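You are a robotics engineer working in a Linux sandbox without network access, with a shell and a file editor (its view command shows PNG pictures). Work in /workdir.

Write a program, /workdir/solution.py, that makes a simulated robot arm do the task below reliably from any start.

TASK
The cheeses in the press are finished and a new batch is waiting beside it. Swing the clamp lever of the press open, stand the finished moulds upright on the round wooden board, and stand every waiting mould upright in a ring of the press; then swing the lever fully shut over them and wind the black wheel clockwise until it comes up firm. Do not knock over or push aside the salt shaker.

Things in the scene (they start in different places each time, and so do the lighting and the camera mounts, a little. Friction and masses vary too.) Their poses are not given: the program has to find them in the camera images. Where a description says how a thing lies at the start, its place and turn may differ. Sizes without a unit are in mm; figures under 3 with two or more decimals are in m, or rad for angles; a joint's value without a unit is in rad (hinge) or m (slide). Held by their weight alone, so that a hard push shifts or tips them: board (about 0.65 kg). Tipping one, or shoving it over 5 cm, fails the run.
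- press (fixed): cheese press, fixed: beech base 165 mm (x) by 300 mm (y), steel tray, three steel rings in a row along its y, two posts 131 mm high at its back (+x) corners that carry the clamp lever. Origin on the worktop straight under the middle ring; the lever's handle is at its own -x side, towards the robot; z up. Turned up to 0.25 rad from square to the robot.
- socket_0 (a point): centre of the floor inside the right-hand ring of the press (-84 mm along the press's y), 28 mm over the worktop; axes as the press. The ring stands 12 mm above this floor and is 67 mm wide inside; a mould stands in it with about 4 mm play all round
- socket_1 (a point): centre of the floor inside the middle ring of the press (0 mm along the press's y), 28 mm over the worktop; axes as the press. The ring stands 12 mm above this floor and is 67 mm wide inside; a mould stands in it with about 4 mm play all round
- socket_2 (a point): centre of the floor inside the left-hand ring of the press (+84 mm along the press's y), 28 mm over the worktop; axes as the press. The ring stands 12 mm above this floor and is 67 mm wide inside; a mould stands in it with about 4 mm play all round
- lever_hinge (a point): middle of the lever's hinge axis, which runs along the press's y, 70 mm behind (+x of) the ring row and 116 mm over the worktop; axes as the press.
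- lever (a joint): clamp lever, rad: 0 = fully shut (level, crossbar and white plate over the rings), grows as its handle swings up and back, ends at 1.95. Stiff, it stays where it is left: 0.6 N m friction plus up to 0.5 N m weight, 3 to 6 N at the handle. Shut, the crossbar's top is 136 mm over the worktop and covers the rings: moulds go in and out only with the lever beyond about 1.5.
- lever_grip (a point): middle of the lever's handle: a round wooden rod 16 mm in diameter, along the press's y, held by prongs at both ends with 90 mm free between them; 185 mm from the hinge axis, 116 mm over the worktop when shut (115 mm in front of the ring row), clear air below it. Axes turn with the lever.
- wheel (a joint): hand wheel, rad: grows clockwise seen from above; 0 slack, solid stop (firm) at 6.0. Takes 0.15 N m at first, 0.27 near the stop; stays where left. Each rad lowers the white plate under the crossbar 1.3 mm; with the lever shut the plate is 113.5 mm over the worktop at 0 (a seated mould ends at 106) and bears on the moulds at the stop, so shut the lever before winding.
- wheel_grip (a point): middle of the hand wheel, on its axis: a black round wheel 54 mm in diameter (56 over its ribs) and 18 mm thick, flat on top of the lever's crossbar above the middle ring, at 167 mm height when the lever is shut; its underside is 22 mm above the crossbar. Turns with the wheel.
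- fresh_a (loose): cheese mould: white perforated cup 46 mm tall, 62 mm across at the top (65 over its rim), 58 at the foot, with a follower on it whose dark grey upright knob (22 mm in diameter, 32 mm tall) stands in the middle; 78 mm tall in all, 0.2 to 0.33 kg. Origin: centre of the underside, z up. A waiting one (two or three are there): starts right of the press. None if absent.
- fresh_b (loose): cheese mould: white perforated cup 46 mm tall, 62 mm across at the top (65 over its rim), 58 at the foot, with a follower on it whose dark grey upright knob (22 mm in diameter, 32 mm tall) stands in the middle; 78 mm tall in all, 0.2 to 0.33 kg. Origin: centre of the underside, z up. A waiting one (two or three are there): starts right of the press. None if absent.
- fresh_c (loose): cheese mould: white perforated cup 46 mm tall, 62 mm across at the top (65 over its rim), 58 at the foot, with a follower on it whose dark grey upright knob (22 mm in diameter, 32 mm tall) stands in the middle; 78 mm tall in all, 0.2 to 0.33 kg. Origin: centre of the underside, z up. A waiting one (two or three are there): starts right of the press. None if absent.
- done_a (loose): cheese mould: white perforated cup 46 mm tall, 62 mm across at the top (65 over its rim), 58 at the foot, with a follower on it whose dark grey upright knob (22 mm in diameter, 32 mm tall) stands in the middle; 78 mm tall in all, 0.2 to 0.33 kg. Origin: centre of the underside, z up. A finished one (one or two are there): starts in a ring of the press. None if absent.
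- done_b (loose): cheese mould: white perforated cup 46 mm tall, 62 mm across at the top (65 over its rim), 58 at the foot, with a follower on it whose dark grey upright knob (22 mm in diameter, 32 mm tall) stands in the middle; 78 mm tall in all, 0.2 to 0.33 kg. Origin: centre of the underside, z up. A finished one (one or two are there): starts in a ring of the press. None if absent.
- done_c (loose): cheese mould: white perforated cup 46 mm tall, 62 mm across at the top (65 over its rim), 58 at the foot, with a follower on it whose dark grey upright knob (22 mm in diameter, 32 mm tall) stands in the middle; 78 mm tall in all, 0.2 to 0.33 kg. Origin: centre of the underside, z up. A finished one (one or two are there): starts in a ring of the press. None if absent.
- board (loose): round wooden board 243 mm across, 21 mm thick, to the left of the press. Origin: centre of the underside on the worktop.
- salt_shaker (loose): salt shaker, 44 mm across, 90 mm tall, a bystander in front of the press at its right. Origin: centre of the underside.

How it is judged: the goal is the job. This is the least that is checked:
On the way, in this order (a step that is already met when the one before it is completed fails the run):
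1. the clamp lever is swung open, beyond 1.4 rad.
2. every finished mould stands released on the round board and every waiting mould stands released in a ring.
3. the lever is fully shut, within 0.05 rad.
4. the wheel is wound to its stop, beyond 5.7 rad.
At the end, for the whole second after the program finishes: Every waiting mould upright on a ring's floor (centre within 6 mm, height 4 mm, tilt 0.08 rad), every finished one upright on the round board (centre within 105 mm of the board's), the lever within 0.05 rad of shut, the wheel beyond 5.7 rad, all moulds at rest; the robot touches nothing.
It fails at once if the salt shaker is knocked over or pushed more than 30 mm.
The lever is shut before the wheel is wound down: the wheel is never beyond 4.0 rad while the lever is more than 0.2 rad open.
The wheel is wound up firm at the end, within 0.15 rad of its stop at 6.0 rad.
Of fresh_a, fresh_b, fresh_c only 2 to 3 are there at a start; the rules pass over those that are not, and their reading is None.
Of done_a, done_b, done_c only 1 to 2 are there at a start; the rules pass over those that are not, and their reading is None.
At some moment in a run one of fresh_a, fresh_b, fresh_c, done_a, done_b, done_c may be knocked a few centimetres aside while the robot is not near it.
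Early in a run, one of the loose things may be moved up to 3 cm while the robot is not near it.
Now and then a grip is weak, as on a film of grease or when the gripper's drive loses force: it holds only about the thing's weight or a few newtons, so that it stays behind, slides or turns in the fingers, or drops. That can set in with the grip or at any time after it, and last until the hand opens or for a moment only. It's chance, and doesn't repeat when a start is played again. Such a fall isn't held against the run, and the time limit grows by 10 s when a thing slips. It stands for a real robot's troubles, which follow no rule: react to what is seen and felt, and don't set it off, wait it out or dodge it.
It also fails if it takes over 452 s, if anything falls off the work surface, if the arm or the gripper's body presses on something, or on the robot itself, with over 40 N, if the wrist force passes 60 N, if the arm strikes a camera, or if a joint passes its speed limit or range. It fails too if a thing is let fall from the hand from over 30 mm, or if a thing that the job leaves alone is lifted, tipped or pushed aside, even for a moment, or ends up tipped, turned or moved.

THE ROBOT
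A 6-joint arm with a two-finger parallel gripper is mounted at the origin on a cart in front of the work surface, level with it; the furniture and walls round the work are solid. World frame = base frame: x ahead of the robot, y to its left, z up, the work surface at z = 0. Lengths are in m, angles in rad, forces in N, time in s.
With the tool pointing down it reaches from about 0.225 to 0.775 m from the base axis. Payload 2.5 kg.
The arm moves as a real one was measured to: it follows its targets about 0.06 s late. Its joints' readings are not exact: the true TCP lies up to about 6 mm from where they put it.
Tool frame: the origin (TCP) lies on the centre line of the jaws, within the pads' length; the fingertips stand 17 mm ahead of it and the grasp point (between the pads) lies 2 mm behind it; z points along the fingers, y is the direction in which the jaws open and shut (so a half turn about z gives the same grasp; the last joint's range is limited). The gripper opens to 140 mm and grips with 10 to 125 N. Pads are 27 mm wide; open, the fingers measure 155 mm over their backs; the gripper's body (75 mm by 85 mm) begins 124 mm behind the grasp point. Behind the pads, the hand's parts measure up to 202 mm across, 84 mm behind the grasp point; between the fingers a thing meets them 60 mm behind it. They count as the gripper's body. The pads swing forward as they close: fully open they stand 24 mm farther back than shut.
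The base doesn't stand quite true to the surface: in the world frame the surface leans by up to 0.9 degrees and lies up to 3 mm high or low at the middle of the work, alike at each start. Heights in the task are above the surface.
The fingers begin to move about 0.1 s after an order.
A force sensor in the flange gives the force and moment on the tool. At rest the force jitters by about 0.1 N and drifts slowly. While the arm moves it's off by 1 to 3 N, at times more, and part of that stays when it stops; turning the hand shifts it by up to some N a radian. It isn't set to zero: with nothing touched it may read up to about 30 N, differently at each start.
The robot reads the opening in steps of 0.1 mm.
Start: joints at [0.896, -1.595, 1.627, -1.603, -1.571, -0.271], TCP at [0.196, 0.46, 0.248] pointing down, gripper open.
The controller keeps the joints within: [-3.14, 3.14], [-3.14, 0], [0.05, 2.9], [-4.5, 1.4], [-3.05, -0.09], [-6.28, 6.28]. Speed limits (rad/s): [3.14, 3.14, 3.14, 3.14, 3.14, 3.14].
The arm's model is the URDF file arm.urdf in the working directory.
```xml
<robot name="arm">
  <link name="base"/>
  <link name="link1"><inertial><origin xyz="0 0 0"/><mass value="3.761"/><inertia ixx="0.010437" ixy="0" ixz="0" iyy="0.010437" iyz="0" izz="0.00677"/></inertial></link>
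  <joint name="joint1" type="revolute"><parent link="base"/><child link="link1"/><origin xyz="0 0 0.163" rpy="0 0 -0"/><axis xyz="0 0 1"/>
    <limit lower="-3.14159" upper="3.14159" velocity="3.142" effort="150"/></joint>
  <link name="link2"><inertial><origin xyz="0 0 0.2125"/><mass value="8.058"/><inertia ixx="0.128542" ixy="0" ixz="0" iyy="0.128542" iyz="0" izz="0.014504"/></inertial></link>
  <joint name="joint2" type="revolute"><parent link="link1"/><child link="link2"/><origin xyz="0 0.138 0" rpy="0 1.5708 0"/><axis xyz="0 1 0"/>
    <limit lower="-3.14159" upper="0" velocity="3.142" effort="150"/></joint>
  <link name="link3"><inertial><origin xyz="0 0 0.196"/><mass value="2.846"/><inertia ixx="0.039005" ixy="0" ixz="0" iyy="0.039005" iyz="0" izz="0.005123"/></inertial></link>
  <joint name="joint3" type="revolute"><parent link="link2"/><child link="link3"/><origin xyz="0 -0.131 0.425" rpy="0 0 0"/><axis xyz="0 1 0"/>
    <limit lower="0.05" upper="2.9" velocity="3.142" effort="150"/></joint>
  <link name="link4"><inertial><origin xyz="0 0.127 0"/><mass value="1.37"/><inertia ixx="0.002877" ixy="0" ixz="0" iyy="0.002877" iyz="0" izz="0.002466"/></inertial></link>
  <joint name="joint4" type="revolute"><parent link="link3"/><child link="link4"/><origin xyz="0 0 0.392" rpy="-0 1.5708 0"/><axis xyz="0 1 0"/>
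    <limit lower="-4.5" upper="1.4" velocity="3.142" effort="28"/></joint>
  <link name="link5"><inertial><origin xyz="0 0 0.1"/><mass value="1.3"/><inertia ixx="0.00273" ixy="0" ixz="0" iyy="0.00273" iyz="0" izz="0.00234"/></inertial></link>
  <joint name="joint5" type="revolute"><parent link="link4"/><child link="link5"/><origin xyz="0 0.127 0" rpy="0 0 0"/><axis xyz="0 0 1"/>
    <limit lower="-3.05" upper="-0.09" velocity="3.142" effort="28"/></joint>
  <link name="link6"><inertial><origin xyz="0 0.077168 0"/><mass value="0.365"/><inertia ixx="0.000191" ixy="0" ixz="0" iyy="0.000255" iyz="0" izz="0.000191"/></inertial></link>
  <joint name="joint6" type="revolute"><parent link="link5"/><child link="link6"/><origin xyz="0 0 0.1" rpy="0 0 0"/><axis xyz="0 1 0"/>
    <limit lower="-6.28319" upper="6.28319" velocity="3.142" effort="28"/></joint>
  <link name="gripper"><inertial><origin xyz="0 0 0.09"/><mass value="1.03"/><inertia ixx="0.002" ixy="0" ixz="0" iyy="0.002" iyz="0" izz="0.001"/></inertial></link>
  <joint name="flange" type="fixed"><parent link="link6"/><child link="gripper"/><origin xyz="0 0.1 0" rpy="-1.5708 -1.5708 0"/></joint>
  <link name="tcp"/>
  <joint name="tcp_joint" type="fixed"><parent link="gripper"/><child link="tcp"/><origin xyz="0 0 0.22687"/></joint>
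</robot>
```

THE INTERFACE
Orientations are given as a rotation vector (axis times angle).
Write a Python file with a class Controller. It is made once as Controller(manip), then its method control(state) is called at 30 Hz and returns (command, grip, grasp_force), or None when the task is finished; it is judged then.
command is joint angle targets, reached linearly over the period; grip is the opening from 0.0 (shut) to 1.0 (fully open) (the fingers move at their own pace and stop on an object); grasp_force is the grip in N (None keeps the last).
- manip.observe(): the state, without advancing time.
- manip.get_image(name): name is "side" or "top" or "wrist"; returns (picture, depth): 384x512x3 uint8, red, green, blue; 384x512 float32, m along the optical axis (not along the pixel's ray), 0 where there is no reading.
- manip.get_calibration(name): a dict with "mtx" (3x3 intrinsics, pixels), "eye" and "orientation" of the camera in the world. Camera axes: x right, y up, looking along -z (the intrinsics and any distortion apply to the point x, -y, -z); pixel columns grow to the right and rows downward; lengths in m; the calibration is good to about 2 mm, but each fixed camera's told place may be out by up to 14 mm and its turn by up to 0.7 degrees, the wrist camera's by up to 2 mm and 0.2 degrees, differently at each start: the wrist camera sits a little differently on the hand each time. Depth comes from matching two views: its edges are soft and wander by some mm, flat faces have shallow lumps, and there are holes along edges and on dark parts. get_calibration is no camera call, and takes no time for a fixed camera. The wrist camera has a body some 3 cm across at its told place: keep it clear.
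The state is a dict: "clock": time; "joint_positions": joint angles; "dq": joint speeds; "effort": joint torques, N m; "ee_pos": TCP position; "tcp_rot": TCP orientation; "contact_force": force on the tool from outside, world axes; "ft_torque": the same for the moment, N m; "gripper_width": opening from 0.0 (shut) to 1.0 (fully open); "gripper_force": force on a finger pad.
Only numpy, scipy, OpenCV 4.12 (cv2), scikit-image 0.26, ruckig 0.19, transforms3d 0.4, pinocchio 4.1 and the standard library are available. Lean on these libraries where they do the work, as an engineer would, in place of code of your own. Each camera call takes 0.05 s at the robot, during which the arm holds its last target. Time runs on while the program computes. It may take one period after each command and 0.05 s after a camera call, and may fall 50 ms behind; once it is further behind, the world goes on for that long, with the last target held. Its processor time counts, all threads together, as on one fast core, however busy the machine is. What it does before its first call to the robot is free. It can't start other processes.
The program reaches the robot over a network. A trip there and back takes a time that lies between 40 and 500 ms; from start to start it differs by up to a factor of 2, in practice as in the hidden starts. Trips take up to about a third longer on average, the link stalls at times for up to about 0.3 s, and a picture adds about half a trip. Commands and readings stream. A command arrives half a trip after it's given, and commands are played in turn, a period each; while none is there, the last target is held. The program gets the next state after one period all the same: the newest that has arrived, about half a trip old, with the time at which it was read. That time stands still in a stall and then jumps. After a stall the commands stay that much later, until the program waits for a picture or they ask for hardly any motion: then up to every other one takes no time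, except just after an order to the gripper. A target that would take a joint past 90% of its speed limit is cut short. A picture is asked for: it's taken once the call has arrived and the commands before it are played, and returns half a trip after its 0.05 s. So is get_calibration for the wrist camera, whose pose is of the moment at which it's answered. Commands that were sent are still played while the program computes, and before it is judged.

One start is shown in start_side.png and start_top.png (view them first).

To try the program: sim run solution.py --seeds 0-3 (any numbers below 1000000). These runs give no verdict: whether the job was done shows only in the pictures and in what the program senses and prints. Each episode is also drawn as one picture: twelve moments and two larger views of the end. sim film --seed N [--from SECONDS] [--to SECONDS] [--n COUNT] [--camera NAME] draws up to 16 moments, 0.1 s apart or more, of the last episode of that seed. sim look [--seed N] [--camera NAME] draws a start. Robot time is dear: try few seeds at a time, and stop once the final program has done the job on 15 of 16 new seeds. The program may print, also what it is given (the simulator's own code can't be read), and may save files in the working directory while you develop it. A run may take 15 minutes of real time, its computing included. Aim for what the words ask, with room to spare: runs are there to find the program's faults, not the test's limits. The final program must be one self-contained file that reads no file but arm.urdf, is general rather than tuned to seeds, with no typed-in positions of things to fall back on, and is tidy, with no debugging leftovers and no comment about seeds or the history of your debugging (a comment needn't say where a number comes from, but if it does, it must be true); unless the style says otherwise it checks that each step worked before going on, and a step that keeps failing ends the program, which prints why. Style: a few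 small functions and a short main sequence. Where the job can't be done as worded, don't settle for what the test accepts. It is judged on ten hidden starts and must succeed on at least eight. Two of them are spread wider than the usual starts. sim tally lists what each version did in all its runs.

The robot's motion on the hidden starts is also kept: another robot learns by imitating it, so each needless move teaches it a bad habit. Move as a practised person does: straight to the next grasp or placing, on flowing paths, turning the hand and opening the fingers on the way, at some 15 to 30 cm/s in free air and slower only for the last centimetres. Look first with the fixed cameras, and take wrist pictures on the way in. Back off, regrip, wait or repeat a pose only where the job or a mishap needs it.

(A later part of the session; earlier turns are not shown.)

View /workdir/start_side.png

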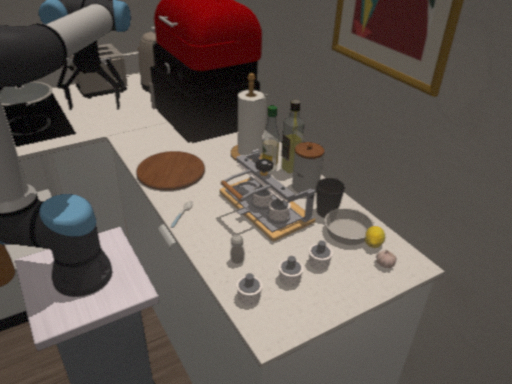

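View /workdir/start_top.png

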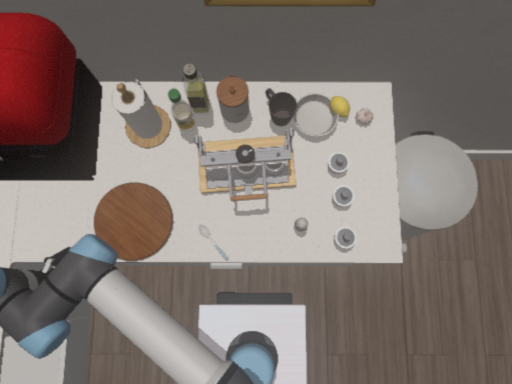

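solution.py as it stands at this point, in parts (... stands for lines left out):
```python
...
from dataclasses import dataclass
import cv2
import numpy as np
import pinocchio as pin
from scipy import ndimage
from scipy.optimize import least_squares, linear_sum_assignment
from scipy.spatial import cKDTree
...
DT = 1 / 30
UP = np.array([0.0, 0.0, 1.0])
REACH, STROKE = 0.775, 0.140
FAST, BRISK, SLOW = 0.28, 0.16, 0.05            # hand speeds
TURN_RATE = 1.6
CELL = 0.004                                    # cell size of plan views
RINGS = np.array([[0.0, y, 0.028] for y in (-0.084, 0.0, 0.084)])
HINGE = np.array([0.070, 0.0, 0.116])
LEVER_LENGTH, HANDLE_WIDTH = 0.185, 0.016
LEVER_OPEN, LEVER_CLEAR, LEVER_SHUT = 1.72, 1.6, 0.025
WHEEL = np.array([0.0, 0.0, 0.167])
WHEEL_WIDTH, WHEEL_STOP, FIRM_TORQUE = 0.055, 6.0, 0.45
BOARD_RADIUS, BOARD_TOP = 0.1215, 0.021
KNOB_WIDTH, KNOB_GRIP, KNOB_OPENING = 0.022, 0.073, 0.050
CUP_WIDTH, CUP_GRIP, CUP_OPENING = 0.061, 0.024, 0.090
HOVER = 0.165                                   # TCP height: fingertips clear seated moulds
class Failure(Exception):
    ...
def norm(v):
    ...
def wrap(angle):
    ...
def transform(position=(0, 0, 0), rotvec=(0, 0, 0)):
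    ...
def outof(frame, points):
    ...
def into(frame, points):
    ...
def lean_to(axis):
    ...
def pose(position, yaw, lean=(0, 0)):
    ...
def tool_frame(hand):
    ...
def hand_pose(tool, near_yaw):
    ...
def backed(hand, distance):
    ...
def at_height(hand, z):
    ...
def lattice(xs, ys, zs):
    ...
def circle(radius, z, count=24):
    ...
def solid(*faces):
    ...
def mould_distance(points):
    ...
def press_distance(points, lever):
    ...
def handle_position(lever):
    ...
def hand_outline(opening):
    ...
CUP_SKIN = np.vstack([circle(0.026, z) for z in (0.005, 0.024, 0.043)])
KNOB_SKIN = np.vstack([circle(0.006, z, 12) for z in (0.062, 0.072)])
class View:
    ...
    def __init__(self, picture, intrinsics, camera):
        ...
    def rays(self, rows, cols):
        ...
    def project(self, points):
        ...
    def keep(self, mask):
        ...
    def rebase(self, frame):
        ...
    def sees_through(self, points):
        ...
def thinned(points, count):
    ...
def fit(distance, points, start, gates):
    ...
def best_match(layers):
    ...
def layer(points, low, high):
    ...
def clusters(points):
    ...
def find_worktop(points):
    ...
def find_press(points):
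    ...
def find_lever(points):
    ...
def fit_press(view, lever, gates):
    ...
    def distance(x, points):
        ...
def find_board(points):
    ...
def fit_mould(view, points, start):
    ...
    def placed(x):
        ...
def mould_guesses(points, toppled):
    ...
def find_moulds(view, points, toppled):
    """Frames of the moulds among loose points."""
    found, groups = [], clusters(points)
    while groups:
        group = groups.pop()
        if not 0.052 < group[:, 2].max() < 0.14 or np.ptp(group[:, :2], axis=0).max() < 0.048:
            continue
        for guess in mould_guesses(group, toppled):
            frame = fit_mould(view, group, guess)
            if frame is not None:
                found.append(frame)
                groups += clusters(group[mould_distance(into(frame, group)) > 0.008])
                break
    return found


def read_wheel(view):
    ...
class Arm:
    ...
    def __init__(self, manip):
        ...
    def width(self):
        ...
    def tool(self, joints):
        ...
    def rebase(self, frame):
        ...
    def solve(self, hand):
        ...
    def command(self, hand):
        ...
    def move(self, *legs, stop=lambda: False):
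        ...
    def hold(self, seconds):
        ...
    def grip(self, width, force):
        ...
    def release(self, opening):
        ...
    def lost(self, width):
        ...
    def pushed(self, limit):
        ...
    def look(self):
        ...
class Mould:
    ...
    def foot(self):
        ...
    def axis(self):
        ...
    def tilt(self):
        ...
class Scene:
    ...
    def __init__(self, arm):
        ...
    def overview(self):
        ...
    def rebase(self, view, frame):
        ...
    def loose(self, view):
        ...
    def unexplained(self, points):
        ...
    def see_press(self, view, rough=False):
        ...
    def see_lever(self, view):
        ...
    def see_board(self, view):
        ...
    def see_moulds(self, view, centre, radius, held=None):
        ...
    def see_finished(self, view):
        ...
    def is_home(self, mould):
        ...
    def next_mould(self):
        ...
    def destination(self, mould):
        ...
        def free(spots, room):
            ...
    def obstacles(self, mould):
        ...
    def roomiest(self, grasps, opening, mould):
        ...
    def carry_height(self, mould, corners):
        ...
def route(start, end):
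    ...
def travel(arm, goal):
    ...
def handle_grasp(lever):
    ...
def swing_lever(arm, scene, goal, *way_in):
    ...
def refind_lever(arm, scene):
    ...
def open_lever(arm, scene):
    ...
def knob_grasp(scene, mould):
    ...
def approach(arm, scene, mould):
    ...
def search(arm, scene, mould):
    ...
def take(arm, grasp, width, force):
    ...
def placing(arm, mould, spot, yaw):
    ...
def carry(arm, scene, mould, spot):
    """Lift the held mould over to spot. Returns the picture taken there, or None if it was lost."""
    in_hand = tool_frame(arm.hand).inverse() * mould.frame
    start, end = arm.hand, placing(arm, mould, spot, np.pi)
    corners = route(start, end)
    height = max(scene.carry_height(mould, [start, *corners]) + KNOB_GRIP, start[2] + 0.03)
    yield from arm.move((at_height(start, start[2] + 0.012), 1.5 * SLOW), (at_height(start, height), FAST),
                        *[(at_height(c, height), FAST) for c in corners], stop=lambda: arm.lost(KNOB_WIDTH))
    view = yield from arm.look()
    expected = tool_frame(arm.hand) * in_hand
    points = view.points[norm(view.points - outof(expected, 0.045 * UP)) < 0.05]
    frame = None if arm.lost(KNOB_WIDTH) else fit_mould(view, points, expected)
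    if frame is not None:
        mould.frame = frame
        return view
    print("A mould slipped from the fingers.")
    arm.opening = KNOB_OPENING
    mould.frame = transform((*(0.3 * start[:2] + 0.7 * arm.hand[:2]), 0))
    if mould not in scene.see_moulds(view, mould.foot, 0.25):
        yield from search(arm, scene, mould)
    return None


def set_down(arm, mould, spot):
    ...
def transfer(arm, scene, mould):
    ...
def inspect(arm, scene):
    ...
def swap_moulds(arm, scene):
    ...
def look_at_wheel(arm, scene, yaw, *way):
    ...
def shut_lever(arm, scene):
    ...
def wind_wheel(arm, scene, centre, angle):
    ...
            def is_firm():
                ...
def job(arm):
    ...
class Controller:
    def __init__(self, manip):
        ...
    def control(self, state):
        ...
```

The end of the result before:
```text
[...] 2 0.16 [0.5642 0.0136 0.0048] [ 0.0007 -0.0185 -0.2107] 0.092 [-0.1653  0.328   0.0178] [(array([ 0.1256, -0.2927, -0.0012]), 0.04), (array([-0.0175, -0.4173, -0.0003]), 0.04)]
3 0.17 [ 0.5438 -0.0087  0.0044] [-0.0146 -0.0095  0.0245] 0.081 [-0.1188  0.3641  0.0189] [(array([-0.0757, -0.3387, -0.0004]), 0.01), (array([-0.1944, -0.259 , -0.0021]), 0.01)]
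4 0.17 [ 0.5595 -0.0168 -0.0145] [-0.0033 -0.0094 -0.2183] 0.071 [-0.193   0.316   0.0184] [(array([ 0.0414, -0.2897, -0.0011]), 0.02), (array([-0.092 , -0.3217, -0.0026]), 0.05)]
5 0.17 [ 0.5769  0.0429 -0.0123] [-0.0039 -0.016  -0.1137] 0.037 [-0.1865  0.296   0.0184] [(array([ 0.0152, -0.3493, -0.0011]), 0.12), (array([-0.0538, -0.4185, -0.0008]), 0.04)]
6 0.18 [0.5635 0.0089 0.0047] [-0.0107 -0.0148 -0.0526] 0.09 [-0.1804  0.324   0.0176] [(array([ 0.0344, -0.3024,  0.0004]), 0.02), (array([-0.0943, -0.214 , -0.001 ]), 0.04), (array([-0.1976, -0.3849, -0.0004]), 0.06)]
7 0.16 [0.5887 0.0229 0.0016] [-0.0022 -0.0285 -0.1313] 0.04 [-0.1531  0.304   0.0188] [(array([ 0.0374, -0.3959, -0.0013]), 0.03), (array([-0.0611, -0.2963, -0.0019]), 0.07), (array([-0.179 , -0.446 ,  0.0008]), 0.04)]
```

```bash
cd /workdir; python - <<'E'
s=open('solution.py').read()
s=s.replace('''            if frame is not None:
                found.append(frame)
                groups += clusters(group[mould_distance(into(frame, group)) > 0.008])
                break''','''            if frame is not None:
                groups += clusters(group[mould_distance(into(frame, group)) > 0.008])
                upright = norm(frame.rotation[:2, 2]) < 0.17 * view.camera.translation[2]   # as far as it can tell
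                found.append(transform(outof(frame, 0.045 * UP) - 0.045 * UP) if upright else frame)
                break''')
open('solution.py','w').write(s)
E
cat > devtail.py <<'E'

import pickle, inspect as _i
np.set_printoptions(suppress=True,precision=4,linewidth=170)
G={'log':[],'views':[],'ph':''}
def _w(name):
    f=globals()[name]
    def g(*a,**k):
        t=G['arm'].state['clock']; n=len(G['log'])
        r=yield from f(*a,**k)
        L=G['log'][n:]
        F=np.array([l[0]['contact_force'] for l in L]) if L else np.zeros((1,3))
        m=[x for x in a if isinstance(x,Mould)]
        ex=f"{m[0].foot} tilt {m[0].tilt:.2f} inhand {into(tool_frame(G['arm'].hand),m[0].foot)}" if m else ''
        print(f"{t:5.1f}-{G['arm'].state['clock']:5.1f} {name} dF {norm(F-F[0]).max():.1f} w {G['arm'].width*1000:.1f} lever {G['scene'].lever:.3f} {'view' if isinstance(r,View) else r} {ex}")
        return r
    globals()[name]=g
for _n in 'swing_lever approach take carry set_down inspect look_at_wheel search stand_up'.split():
    if _n in globals(): _w(_n)
_si=Scene.__init__
def _s(self,arm): G['scene']=self; _si(self,arm); print('press',arm.frame.translation,pin.log3(arm.frame.rotation),'board',self.board,[m.foot for m in self.moulds])
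Scene.__init__=_s
_sp=Scene.see_press
def _p(self,view,*a,**k):
    f=self.arm.frame; _sp(self,view,*a,**k); d=f.inverse()*self.arm.frame
    if norm(d.translation)>.002: print('      press shift',d.translation*1000,pin.log3(d.rotation))
Scene.see_press=_p
_vi=View.__init__
def _v(self,p,K,c): _vi(self,p,K,c); G['views'].append((p,K,c.homogeneous,G['arm'].hand,G['arm'].width,G['arm'].state['clock']))
View.__init__=_v
_C=Controller
class Controller(_C):
    def __init__(s,m): super().__init__(m); G['arm']=s.arm; s.id='%d'%(m.get_calibration('top')['eye'][0]*1e7)
    def control(s,st):
        c=super().control(st)
        if c is not None and 'hook' in G: c=G['hook'](c)
        G['log'].append((st,c,s.arm.hand))
        if c is None: pickle.dump((G['log'],G['views']),open(f'data/r_{s.id}.pkl','wb')); print('id',s.id)
        return c
E
cat solution.py devtail.py > dev.py; time sim run dev.py --seeds 0-1
```

```text
seed 0: stopped at 6.19 s: the force at the wrist passed 60 N (6.19 s, 0.33 s of it while the program computed)
  peaks (forces smoothed over 0.04 s; joint_speed as a share of its limit): {'wrist_N': 61.65, 'joint_speed': 0.31}
  printed:
          press shift [ 6.0661 -0.8449  0.4912] [-0.0012 -0.0009  0.0718]
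    press [ 0.5786 -0.0321 -0.0008] [-0.0039 -0.0099 -0.2482] board [-0.1968  0.316   0.0191] [array([ 0.0655, -0.2229,  0.0001]), array([-0.0159, -0.3902, -0.0018]), array([-0.152 , -0.3322, -0.0009])]
          press shift [-5.9177 -0.5669  4.2606] [-0.008  -0.0035  0.0138]
seed 1: stopped at 6.98 s: the force at the wrist passed 60 N (6.98 s, 0.26 s of it while the program computed)
  peaks (forces smoothed over 0.04 s; joint_speed as a share of its limit): {'wrist_N': 61.94, 'joint_speed': 0.48}
  printed:
          press shift [ 3.3723 -0.0556  0.7788] [-0.0007 -0.0017  0.0574]
    press [ 0.5537  0.0718 -0.0042] [ 0.0031 -0.0102  0.2174] board [-0.0873  0.324   0.0182] [array([-0.1515, -0.3776, -0.0011]), array([-0.1634, -0.2233, -0.0028])]
          press shift [  5.6706 -19.4495   4.6555] [-0.02   -0.001   0.0152]
seed 0 drawn, picture: /workdir/pics/film_12_0.png
seed 1 drawn, picture: /workdir/pics/film_12_1.png
2 run

real	0m13.404s
user	0m0.032s
sys	0m0.008s
```

```bash
cd /workdir; sim film --seed 0 --from 4.4 --to 6.2 --n 6 --camera wrist; cat > tr.py <<'E'
def _h(c):
    a=G['arm'];st=a.state
    if st['clock']>4.2: print(round(st['clock'],2),a.hand[:3],(a.tool(np.array(st['joint_positions'])).translation),st['contact_force'].round(1),round(a.width*1000,1),round(st['gripper_force'],1))
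    return c
G['hook']=_h
E
cat solution.py devtail.py tr.py > dev.py; sim run dev.py --seeds 0; ls -t pics | head -3
```

```text
picture: /workdir/pics/part_0_0.png
seed 0: stopped at 6.13 s: the force at the wrist passed 60 N (6.13 s, 0.23 s of it while the program computed)
  peaks (forces smoothed over 0.04 s; joint_speed as a share of its limit): {'wrist_N': 60.77, 'joint_speed': 0.31}
  printed:
          press shift [ 6.0661 -0.8449  0.4912] [-0.0012 -0.0009  0.0718]
    press [ 0.5786 -0.0321 -0.0008] [-0.0039 -0.0099 -0.2482] board [-0.1968  0.316   0.0191] [array([ 0.0655, -0.2229,  0.0001]), array([-0.0159, -0.3902, -0.0018]), array([-0.152 , -0.3322, -0.0009])]
          press shift [-5.8452 -0.3093  4.3323] [-0.0086 -0.0036  0.0156]
    4.22 [-0.1165  0.      0.126 ] [-0.1343  0.0001  0.1596] [ 3.1  4.7 -9.1] 50.0 0.0
    4.26 [-0.116  0.     0.125] [-0.131   0.      0.1529] [ 3.   4.5 -9.5] 50.0 0.0
    4.29 [-0.1155  0.      0.1243] [-0.1285  0.      0.1481] [  2.2   5.5 -10. ] 50.0 0.0
    4.33 [-0.1153  0.      0.1237] [-0.1258 -0.      0.1429] [  1.8   5.4 -10.1] 50.0 0.0
    4.37 [-0.1151  0.      0.1233] [-0.1238 -0.      0.1392] [  1.7   5.4 -10.5] 50.0 0.0
    4.39 [-0.1149  0.      0.1231] [-0.1225 -0.      0.1368] [  1.9   5.8 -10.2] 50.0 0.0
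    4.43 [-0.1149  0.      0.123 ] [-0.1207 -0.      0.1332] [ 2.2  5.8 -9.9] 50.0 0.0
    4.46 [-0.1149  0.      0.123 ] [-0.1197 -0.      0.1315] [  3.1   5.5 -10. ] 50.0 0.0
    4.49 [-0.1149  0.      0.123 ] [-0.1186 -0.      0.1295] [ 2.6  5.7 -9.7] 50.0 0.0
    4.53 [-0.1149  0.      0.123 ] [-0.1177 -0.      0.1278] [ 2.5  5.7 -9.5] 50.0 0.0
    4.56 [-0.1149  0.      0.123 ] [-0.117  -0.      0.1265] [ 2.6  6.  -9.9] 50.0 0.0
    4.59 [-0.1149  0.      0.123 ] [-0.1164 -0.      0.1254] [ 2.4  5.4 -9.9] 50.0 0.0
    4.62 [-0.1149  0.      0.123 ] [-0.1159  0.      0.1245] [ 2.1  5.2 -9.6] 50.0 0.0
    4.66 [-0.1149  0.      0.123 ] [-0.1155 -0.      0.1239] [ 2.1  5.2 -9.6] 50.0 0.0
    4.67 [-0.1149  0.      0.123 ] [-0.1154 -0.      0.1237] [ 1.9  5.1 -9.9] 50.0 0.0
    4.7 [-0.1149  0.      0.123 ] [-0.1152 -0.      0.1233] [ 1.9  5.5 -9.4] 50.0 0.0
    4.74 [-0.1149  0.      0.123 ] [-0.115 -0.     0.123] [ 1.9  5.4 -9.3] 50.0 0.0
    4.78 [-0.1149  0.      0.123 ] [-0.1149 -0.      0.123 ] [ 1.9  5.5 -9.5] 50.0 0.0
    4.82 [-0.1149  0.      0.123 ] [-0.1149 -0.      0.123 ] [ 2.   5.6 -9.5] 50.0 0.0
    4.86 [-0.1149  0.      0.123 ] [-0.1149  0.      0.123 ] [ 1.9  5.5 -9.5] 50.0 0.0
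    4.89 [-0.1149  0.      0.123 ] [-0.1149  0.      0.123 ] [ 2.   5.5 -9.5] 50.0 0.0
    4.92 [-0.1149  0.      0.123 ] [-0.1149  0.      0.123 ] [ 1.9  5.4 -9.5] 44.1 0.0
    4.97 [-0.1149  0.      0.123 ] [-0.1149  0.      0.123 ] [ 2.   5.5 -9.3] 33.9 0.0
    5.0 [-0.1149  0.      0.123 ] [-0.1149  0.      0.123 ] [ 1.9  5.6 -9.3] 25.5 0.0
    5.03 [-0.1149  0.      0.123 ] [-0.1149 -0.      0.123 ] [ 1.9  5.5 -9.4] 17.3 0.0
    5.07 [-0.1149  0.      0.123 ] [-0.1152  0.      0.1227] [-0.7  5.7 -8.8] 14.9 17.6
    5.08 [-0.1149  0.      0.123 ] [-0.1152  0.      0.1227] [-0.6  5.9 -9.6] 14.9 17.5
    5.13 [-0.1149  0.      0.123 ] [-0.1151  0.      0.1227] [-1.3  6.  -9.4] 14.9 17.6
    5.17 [-0.1149  0.      0.1232] [-0.1151  0.      0.1227] [-1.3  5.9 -9.4] 14.9 17.6
    5.2 [-0.1148  0.      0.1237] [-0.1151  0.      0.1227] [-1.3  6.2 -9.6] 14.9 17.6
    5.22 [-0.1147  0.      0.1246] [-0.1151  0.      0.1227] [-1.2  6.2 -9.5] 14.9 17.6
    5.24 [-0.1146  0.      0.1262] [-0.1151  0.      0.1227] [-1.2  6.1 -9.4] 14.9 17.6
    5.28 [-0.1144  0.      0.1285] [-0.1151  0.      0.1227] [-1.2  6.1 -9.4] 14.9 17.6
    5.33 [-0.1141  0.      0.1315] [-0.1151  0.      0.1227] [-1.2  6.1 -9.3] 14.9 17.6
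    5.37 [-0.1136  0.      0.1352] [-0.1151  0.      0.1227] [-0.9  6.2 -9.4] 14.9 17.6
    5.38 [-0.113   0.      0.1396] [-0.1151  0.      0.1227] [-1.1  6.3 -9.4] 14.9 17.6
    5.42 [-0.1123  0.      0.1444] [-0.1151  0.      0.1227] [-1.1  6.1 -9.5] 14.9 17.6
    5.46 [-0.1114  0.      0.1494] [-0.1152  0.      0.1227] [ -0.4   5.8 -10.4] 14.9 17.5
    5.49 [-0.1104  0.      0.1546] [-0.1152  0.      0.1227] [  3.6   5.  -14.6] 14.9 17.0
    5.51 [-0.1092  0.      0.1598] [-0.1152  0.      0.1228] [  4.9   4.6 -15.6] 14.9 16.9
    5.56 [-0.1079  0.      0.1649] [-0.1152  0.      0.1236] [  5.5   4.4 -16.1] 14.9 16.8
    5.59 [-0.1064  0.      0.17  ] [-0.1152 -0.      0.1247] [  4.7   4.6 -16.8] 14.9 16.8
    5.62 [-0.1047  0.      0.1751] [-0.1151 -0.      0.1264] [  4.5   4.6 -17.8] 14.9 16.8
    5.66 [-0.103   0.      0.1801] [-0.115  -0.      0.1289] [  3.9   4.5 -18.1] 14.9 16.8
    5.69 [-0.101   0.      0.1851] [-0.1147 -0.0001  0.132 ] [  0.8   4.6 -17.2] 14.9 16.9
    5.72 [-0.099  0.     0.19 ] [-0.1145 -0.0001  0.1347] [ -1.3   4.3 -17.1] 14.9 17.0
    5.77 [-0.0968  0.      0.1948] [-0.1138 -0.0001  0.1412] [ -7.1   5.5 -16. ] 14.9 17.2
    5.79 [-0.0944  0.      0.1996] [-0.1133 -0.0001  0.1448] [-10.    5.4 -14.9] 14.9 17.4
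    5.83 [-0.092   0.      0.2043] [-0.1123 -0.0002  0.1509] [-15.1   6.4 -14.1] 14.9 17.7
    5.87 [-0.0893  0.      0.2089] [-0.1113 -0.0002  0.156 ] [-19.4   6.5 -12. ] 14.9 17.9
    5.88 [-0.0866  0.      0.2135] [-0.1111 -0.0002  0.1572] [-20.4   6.7 -11.6] 14.9 18.0
    5.92 [-0.0837  0.      0.218 ] [-0.1093 -0.0003  0.1647] [-26.9   8.1  -8.4] 14.9 18.5
    5.96 [-0.0807  0.      0.2223] [-0.108  -0.0003  0.1697] [-31.9   8.8  -6.7] 14.9 18.9
    5.99 [-0.0782  0.      0.2258] [-0.1065 -0.0003  0.1746] [-36.9  10.5  -4.3] 14.9 19.4
seed 0 drawn, picture: /workdir/pics/film_13_0.png
1 run
film_13_0.png
part_0_0.png
film_12_1.png
```

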